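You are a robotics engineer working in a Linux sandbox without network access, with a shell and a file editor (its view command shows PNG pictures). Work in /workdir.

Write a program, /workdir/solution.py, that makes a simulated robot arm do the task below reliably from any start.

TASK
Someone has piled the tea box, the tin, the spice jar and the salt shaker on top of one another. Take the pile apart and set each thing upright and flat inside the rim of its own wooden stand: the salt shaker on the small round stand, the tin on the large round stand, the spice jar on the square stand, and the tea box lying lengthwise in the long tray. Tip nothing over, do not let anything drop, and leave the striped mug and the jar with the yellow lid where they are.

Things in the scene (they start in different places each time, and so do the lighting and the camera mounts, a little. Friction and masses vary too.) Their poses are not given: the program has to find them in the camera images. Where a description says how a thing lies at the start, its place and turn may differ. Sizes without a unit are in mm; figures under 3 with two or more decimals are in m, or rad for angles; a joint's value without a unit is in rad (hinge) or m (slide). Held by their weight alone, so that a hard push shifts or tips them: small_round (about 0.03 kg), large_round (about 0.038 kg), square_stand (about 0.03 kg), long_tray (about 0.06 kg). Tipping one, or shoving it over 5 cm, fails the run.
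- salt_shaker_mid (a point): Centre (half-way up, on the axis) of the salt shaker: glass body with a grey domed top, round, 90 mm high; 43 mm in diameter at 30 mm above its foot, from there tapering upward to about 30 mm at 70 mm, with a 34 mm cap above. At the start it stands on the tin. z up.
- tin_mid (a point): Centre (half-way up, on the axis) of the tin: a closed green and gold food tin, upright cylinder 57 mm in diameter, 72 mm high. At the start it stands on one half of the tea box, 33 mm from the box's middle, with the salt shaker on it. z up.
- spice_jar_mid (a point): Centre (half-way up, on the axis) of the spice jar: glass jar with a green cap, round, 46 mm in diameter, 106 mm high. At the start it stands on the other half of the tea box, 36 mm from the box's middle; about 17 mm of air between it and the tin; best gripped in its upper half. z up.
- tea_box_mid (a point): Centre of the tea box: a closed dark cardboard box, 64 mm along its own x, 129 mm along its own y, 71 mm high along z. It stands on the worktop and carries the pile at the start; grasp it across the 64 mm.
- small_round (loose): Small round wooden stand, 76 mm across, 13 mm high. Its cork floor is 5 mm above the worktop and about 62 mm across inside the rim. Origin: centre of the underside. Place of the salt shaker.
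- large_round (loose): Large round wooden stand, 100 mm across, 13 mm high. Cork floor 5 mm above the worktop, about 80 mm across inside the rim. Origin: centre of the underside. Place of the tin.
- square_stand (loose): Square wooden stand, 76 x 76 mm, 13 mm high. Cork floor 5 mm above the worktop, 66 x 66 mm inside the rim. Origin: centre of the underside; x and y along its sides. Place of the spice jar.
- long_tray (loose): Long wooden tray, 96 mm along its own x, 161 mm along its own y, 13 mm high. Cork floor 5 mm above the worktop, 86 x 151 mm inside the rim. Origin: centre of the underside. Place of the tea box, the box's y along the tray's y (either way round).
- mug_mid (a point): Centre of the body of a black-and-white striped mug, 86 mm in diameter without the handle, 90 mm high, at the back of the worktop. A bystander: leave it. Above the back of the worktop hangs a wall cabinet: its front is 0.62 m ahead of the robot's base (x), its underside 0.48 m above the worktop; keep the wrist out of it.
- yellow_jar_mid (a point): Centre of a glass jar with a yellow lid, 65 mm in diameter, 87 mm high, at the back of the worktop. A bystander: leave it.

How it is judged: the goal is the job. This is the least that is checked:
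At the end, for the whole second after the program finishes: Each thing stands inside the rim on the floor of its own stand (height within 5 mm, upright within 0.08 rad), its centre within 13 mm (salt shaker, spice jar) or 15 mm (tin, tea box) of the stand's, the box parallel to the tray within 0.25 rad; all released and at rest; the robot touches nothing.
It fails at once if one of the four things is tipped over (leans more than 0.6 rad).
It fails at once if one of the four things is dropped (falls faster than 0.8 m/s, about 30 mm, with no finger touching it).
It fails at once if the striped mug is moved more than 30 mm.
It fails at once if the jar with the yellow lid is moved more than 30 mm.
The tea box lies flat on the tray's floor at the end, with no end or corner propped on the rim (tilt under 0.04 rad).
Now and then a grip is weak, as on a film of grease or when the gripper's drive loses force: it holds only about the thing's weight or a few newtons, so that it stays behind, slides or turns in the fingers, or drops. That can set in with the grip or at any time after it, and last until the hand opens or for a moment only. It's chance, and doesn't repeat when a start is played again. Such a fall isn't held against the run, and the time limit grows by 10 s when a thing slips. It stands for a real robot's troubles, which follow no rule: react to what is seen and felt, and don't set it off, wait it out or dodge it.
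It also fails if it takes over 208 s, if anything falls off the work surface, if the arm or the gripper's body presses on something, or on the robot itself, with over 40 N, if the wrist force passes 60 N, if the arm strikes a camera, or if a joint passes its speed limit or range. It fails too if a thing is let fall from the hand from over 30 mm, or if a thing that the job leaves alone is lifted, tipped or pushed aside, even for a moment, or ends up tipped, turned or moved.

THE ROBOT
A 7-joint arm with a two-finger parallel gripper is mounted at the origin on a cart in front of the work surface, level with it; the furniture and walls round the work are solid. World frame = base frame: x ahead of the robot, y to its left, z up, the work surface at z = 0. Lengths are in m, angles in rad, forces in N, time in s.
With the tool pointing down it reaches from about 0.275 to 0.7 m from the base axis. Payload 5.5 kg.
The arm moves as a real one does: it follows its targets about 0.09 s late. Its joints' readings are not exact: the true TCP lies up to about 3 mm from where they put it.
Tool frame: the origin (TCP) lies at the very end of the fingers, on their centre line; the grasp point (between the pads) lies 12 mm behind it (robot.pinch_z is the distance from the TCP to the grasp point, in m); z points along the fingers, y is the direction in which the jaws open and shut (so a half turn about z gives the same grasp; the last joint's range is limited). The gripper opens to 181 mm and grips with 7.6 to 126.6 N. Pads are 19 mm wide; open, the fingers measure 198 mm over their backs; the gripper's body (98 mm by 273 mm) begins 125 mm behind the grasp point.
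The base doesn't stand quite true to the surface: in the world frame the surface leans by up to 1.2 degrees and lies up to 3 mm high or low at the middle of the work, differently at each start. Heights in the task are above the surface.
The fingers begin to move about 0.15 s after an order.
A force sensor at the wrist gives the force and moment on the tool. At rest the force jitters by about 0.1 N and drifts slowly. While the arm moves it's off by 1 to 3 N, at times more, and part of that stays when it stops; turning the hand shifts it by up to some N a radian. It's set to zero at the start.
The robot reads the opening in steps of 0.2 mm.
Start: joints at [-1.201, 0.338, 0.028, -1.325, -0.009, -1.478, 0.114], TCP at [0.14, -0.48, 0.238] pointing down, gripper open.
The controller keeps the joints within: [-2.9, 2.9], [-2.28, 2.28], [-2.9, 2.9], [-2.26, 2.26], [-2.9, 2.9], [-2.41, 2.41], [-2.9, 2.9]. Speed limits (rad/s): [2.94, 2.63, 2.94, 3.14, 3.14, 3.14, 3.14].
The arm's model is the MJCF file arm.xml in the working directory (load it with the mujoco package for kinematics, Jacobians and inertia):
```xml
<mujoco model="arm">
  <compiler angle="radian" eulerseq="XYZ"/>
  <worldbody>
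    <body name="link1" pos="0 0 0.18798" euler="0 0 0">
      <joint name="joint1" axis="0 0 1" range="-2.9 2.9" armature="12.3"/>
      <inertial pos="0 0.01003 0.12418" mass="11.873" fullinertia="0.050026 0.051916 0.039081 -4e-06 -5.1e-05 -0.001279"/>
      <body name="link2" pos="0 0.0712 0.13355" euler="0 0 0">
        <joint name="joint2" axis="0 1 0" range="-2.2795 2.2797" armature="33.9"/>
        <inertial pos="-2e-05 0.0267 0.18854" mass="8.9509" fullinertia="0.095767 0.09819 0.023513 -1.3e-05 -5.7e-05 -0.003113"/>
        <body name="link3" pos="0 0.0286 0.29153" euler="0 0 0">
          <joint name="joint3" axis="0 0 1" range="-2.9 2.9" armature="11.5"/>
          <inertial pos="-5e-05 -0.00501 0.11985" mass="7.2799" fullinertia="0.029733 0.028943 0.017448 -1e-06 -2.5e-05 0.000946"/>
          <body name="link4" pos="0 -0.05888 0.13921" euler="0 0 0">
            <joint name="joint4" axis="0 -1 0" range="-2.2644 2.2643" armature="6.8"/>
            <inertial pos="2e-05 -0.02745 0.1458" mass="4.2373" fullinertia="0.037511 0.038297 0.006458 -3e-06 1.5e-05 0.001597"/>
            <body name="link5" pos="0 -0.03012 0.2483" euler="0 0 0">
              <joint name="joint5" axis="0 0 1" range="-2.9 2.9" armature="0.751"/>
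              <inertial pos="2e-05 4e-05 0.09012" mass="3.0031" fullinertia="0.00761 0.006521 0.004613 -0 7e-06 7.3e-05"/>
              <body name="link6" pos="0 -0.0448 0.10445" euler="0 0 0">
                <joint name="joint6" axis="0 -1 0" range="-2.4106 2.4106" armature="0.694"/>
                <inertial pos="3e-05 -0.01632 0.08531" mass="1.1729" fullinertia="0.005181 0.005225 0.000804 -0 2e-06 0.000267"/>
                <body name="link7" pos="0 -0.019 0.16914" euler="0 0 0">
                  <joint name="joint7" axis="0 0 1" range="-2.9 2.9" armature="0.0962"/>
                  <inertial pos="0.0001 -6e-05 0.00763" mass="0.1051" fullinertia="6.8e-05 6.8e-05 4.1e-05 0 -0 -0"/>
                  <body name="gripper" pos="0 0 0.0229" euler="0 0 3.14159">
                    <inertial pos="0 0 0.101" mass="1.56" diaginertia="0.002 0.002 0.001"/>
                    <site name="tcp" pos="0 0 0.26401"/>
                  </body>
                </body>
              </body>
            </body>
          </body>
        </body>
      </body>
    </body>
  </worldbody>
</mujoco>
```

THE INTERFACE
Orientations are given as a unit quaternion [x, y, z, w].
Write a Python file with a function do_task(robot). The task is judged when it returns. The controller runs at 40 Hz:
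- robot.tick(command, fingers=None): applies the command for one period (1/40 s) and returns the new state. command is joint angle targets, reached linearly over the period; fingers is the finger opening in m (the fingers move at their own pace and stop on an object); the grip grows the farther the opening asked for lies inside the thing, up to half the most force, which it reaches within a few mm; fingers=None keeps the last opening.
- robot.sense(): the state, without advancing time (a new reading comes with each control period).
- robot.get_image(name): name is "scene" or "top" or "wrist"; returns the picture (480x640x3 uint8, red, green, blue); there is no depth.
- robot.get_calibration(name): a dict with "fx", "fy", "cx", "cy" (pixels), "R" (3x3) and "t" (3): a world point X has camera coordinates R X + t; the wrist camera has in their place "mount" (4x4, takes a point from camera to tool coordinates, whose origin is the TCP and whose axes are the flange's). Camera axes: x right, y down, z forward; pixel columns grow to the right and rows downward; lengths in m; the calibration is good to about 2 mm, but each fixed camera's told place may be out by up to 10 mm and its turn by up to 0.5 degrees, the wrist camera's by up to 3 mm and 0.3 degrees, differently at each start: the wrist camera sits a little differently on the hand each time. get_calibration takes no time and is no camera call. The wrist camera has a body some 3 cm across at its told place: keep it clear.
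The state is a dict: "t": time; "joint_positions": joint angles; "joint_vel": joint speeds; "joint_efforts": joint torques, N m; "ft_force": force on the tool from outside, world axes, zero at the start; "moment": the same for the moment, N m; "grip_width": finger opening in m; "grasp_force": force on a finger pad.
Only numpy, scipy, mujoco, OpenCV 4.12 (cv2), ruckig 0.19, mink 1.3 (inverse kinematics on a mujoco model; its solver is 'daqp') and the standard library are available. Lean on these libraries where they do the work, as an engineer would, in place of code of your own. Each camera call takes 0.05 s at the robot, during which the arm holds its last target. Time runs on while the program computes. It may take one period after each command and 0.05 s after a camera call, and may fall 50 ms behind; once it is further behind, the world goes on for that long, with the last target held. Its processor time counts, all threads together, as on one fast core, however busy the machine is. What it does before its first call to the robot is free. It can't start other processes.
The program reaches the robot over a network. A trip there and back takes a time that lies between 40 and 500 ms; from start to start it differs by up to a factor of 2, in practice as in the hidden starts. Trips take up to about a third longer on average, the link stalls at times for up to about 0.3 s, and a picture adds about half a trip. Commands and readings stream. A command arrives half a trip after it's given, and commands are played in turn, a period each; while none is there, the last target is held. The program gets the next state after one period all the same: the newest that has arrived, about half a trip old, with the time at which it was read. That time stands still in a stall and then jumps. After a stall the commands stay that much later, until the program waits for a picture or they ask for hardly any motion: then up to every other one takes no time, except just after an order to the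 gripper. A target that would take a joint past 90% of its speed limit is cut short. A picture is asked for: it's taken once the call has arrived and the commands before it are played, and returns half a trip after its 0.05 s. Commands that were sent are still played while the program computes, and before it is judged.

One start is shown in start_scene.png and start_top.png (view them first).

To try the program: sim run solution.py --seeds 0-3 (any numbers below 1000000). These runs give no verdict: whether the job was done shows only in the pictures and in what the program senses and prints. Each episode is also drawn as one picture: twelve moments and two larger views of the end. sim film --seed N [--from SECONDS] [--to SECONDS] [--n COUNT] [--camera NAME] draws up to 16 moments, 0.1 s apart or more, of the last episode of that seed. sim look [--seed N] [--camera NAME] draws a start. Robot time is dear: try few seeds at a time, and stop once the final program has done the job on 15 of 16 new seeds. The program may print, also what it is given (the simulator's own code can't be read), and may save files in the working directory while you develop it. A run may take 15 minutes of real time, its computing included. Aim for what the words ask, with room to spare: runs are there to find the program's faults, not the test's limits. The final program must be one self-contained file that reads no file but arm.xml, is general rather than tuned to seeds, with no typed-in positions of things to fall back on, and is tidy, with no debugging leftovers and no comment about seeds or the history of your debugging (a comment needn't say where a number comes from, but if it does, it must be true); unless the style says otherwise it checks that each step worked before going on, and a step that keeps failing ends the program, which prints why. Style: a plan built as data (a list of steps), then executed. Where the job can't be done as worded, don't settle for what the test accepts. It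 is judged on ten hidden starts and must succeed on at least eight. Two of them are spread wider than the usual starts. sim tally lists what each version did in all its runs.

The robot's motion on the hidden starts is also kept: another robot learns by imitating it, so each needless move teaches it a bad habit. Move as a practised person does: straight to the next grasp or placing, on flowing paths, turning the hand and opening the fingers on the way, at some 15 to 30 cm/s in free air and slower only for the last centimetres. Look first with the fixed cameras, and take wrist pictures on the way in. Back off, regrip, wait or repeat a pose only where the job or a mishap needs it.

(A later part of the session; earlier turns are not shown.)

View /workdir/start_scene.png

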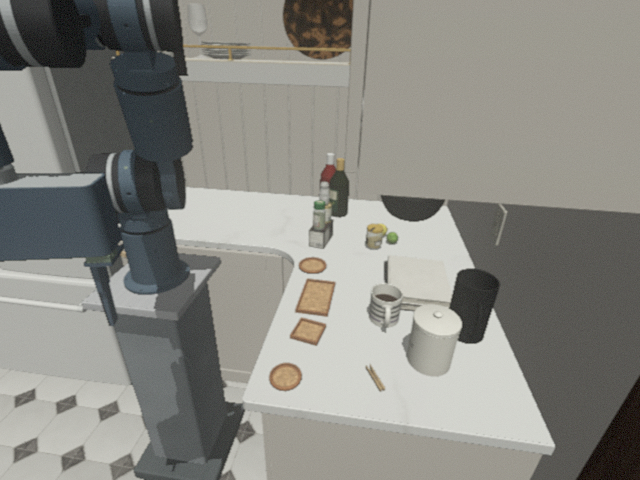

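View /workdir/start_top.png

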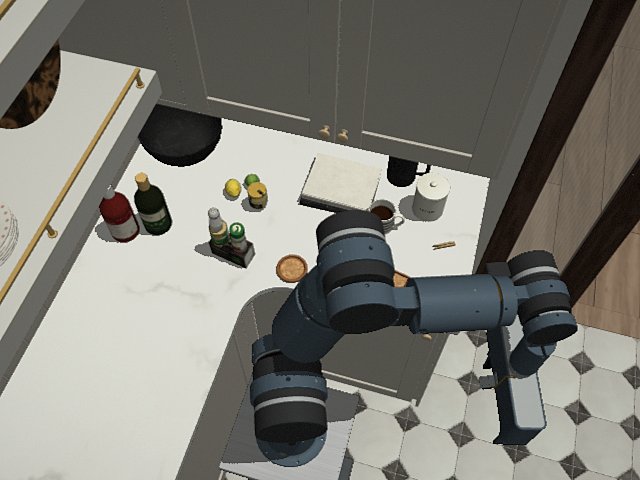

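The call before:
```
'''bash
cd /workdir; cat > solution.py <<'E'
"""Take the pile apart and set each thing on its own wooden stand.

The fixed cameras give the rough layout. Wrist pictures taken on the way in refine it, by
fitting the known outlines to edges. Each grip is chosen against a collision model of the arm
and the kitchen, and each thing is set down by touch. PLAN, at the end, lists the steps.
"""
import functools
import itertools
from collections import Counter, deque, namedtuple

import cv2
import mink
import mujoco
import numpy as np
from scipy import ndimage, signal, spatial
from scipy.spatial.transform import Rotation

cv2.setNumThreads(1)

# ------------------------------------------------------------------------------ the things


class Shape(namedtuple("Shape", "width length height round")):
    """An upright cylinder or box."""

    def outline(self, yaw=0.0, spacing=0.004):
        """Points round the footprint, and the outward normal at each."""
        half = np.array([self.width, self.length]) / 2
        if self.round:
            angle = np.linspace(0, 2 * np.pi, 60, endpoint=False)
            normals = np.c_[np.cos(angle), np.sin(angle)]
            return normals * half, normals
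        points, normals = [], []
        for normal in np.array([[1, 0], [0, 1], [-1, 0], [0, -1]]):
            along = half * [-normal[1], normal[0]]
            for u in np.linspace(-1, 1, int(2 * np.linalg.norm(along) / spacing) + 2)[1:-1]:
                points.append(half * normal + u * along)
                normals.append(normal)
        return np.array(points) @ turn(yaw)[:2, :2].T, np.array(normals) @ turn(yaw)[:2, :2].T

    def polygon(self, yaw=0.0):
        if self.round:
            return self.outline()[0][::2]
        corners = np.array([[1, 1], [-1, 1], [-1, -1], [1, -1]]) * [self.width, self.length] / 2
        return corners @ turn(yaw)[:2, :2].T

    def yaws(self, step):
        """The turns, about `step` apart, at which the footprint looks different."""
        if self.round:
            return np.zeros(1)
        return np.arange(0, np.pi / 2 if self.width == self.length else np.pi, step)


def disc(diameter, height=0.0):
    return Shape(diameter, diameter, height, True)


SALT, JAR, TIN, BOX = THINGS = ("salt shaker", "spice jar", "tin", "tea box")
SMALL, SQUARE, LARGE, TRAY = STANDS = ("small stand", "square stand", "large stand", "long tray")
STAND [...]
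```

View /workdir/dev/o.png

```text
0.6852007
4 0.116 {'salt shaker': 1.0, 'spice jar': 1.0, 'tin': 0.42, 'tea box': 0.23, 'large stand': 0.72, 'square stand': 0.79, 'fingers': 0.95}
   plane [-0.0047 -0.0019 -0.0009] [0.002  0.0118 0.0097]
   mount [-0.0011  0.0021 -0.0003  0.0001 -0.0006  0.0023] [0.0008 0.0007 0.0005 0.0027 0.0026 0.0013]
   salt shaker [ 0.5521 -0.0039  0.1382  0.3869] [0.0007 0.0007 0.0021 0.1998]
   spice jar [0.5258 0.0609 0.0662 0.39  ] [0.0008 0.0007 0.002  0.2   ]
   tin [ 0.5482 -0.0042  0.0662  0.39  ] [0.0008 0.0008 0.0021 0.2   ]
   tea box [ 0.5359  0.0261 -0.0048  0.3745] [0.0011 0.0014 0.002  0.0146]
   large stand [ 0.5061  0.1829 -0.0049 -0.    ] [0.0011 0.0012 0.0023 0.15  ]
   square stand [ 0.5408 -0.2211 -0.0046  0.3295] [0.0011 0.0018 0.0031 0.0063]
0.6750065
7 0.117 {'salt shaker': 1.0, 'spice jar': 1.0, 'tin': 0.48, 'tea box': 0.2, 'large stand': 0.98, 'square stand': 1.0, 'fingers': 0.95}
   plane [-0.0052 -0.0019 -0.0004] [0.0018 0.0118 0.0091]
   mount [-0.0011  0.002  -0.0002  0.0005 -0.0005  0.0026] [0.0008 0.0007 0.0005 0.0027 0.0026 0.0014]
   salt shaker [ 0.5505 -0.0039  0.1376  0.5813] [0.0007 0.0007 0.0019 0.1764]
   spice jar [0.5242 0.0613 0.0657 0.39  ] [0.0008 0.0007 0.0018 0.2   ]
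   tin [ 0.5464 -0.0039  0.0657  0.39  ] [0.0008 0.0008 0.0019 0.2   ]
   tea box [ 0.5352  0.0242 -0.0053  0.3749] [0.0021 0.0047 0.0018 0.0162]
   large stand [ 0.5044  0.1836 -0.0054 -0.    ] [0.0011 0.0012 0.0021 0.15  ]
   square stand [ 0.5386 -0.2206 -0.0053  0.3293] [0.0011 0.0016 0.0029 0.0051]
0.675651
8 0.098 {'salt shaker': 1.0, 'spice jar': 0.98, 'tin': 0.5, 'tea box': 0.46, 'large stand': 0.93, 'fingers': 0.95}
   plane [-0.0058 -0.0028 -0.0034] [0.002  0.0118 0.0111]
   mount [-0.0019  0.0018 -0.0022  0.0002 -0.0004  0.0006] [0.0009 0.0008 0.0016 0.0027 0.0027 0.0029]
   salt shaker [ 0.5534 -0.0028  0.1374  0.3759] [0.0011 0.0007 0.0023 0.1973]
   spice jar [0.5262 0.0625 0.0652 0.39  ] [0.001  0.0008 0.0021 0.2   ]
   tin [ 0.5485 -0.0037  0.0654  0.39  ] [0.001  0.0008 0.0023 0.2   ]
   tea box [ 0.5372  0.028  -0.0058  0.3786] [0.0012 0.001  0.0021 0.0059]
   large stand [ 0.5062  0.184  -0.0062  0.    ] [0.0013 0.0014 0.0023 0.15  ]
0.66276556
3 0.105 {'salt shaker': 1.0, 'spice jar': 0.65, 'tin': 0.4, 'tea box': 0.5, 'square stand': 1.0, 'fingers': 0.94}
   plane [-0.0014 -0.0013  0.0057] [0.0022 0.0119 0.0102]
   mount [-0.0015  0.0021 -0.0004  0.0004  0.      0.0018] [0.0008 0.0007 0.0005 0.0027 0.0026 0.0016]
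   salt shaker [ 0.55   -0.0028  0.1409  0.3807] [0.0008 0.001  0.0022 0.1981]
   spice jar [0.5237 0.0612 0.0693 0.39  ] [0.0008 0.0013 0.0022 0.2   ]
   tin [ 0.546  -0.0039  0.0689  0.39  ] [0.0009 0.0009 0.0022 0.2   ]
   tea box [ 0.5347  0.028  -0.0019  0.3793] [0.0011 0.0011 0.0022 0.0046]
   square stand [ 0.5384 -0.2185 -0.0033  0.3306] [0.0011 0.0012 0.0032 0.0056]
0.6852007
4 0.115 {'salt shaker': 1.0, 'spice jar': 1.0, 'tin': 0.42, 'tea box': 0.23, 'large stand': 0.72, 'square stand': 0.79, 'fingers': 0.95}
7 0.094 {'salt shaker': 1.0, 'spice jar': 1.0, 'tin': 0.5, 'tea box': 0.24, 'large stand': 0.97, 'square stand': 1.0, 'fingers': 0.92}
8 0.086 {'salt shaker': 1.0, 'spice jar': 0.98, 'tin': 0.5, 'tea box': 0.44, 'large stand': 0.87, 'square stand': 0.0, 'fingers': 0.0}
3 0.092 {'salt shaker': 1.0, 'spice jar': 0.62, 'tin': 0.43, 'tea box': 0.5, 'large stand': 0.42, 'square stand': 1.0, 'fingers': 0.62}
   plane [-0.0053  0.0071 -0.0085] [0.0011 0.0104 0.0045]
   mount [-0.0009  0.0029 -0.0001  0.0028 -0.0011  0.0037] [0.0003 0.0003 0.0003 0.0012 0.001  0.0009]
   salt shaker [ 0.5511 -0.0033  0.1394  0.5736] [0.0004 0.0004 0.0008 0.1725]
   spice jar [0.525  0.0615 0.0665 0.39  ] [0.0004 0.0004 0.0009 0.2   ]
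   tin [ 0.5473 -0.0038  0.0666  0.39  ] [0.0004 0.0004 0.001  0.2   ]
   tea box [ 0.536   0.0272 -0.0042  0.3804] [0.0005 0.0005 0.001  0.0042]
   large stand [ 0.5059  0.1838 -0.0065  0.    ] [0.0005 0.0006 0.0012 0.15  ]
   square stand [ 0.5396 -0.219  -0.0026  0.3277] [0.0005 0.0007 0.0014 0.0033]
```

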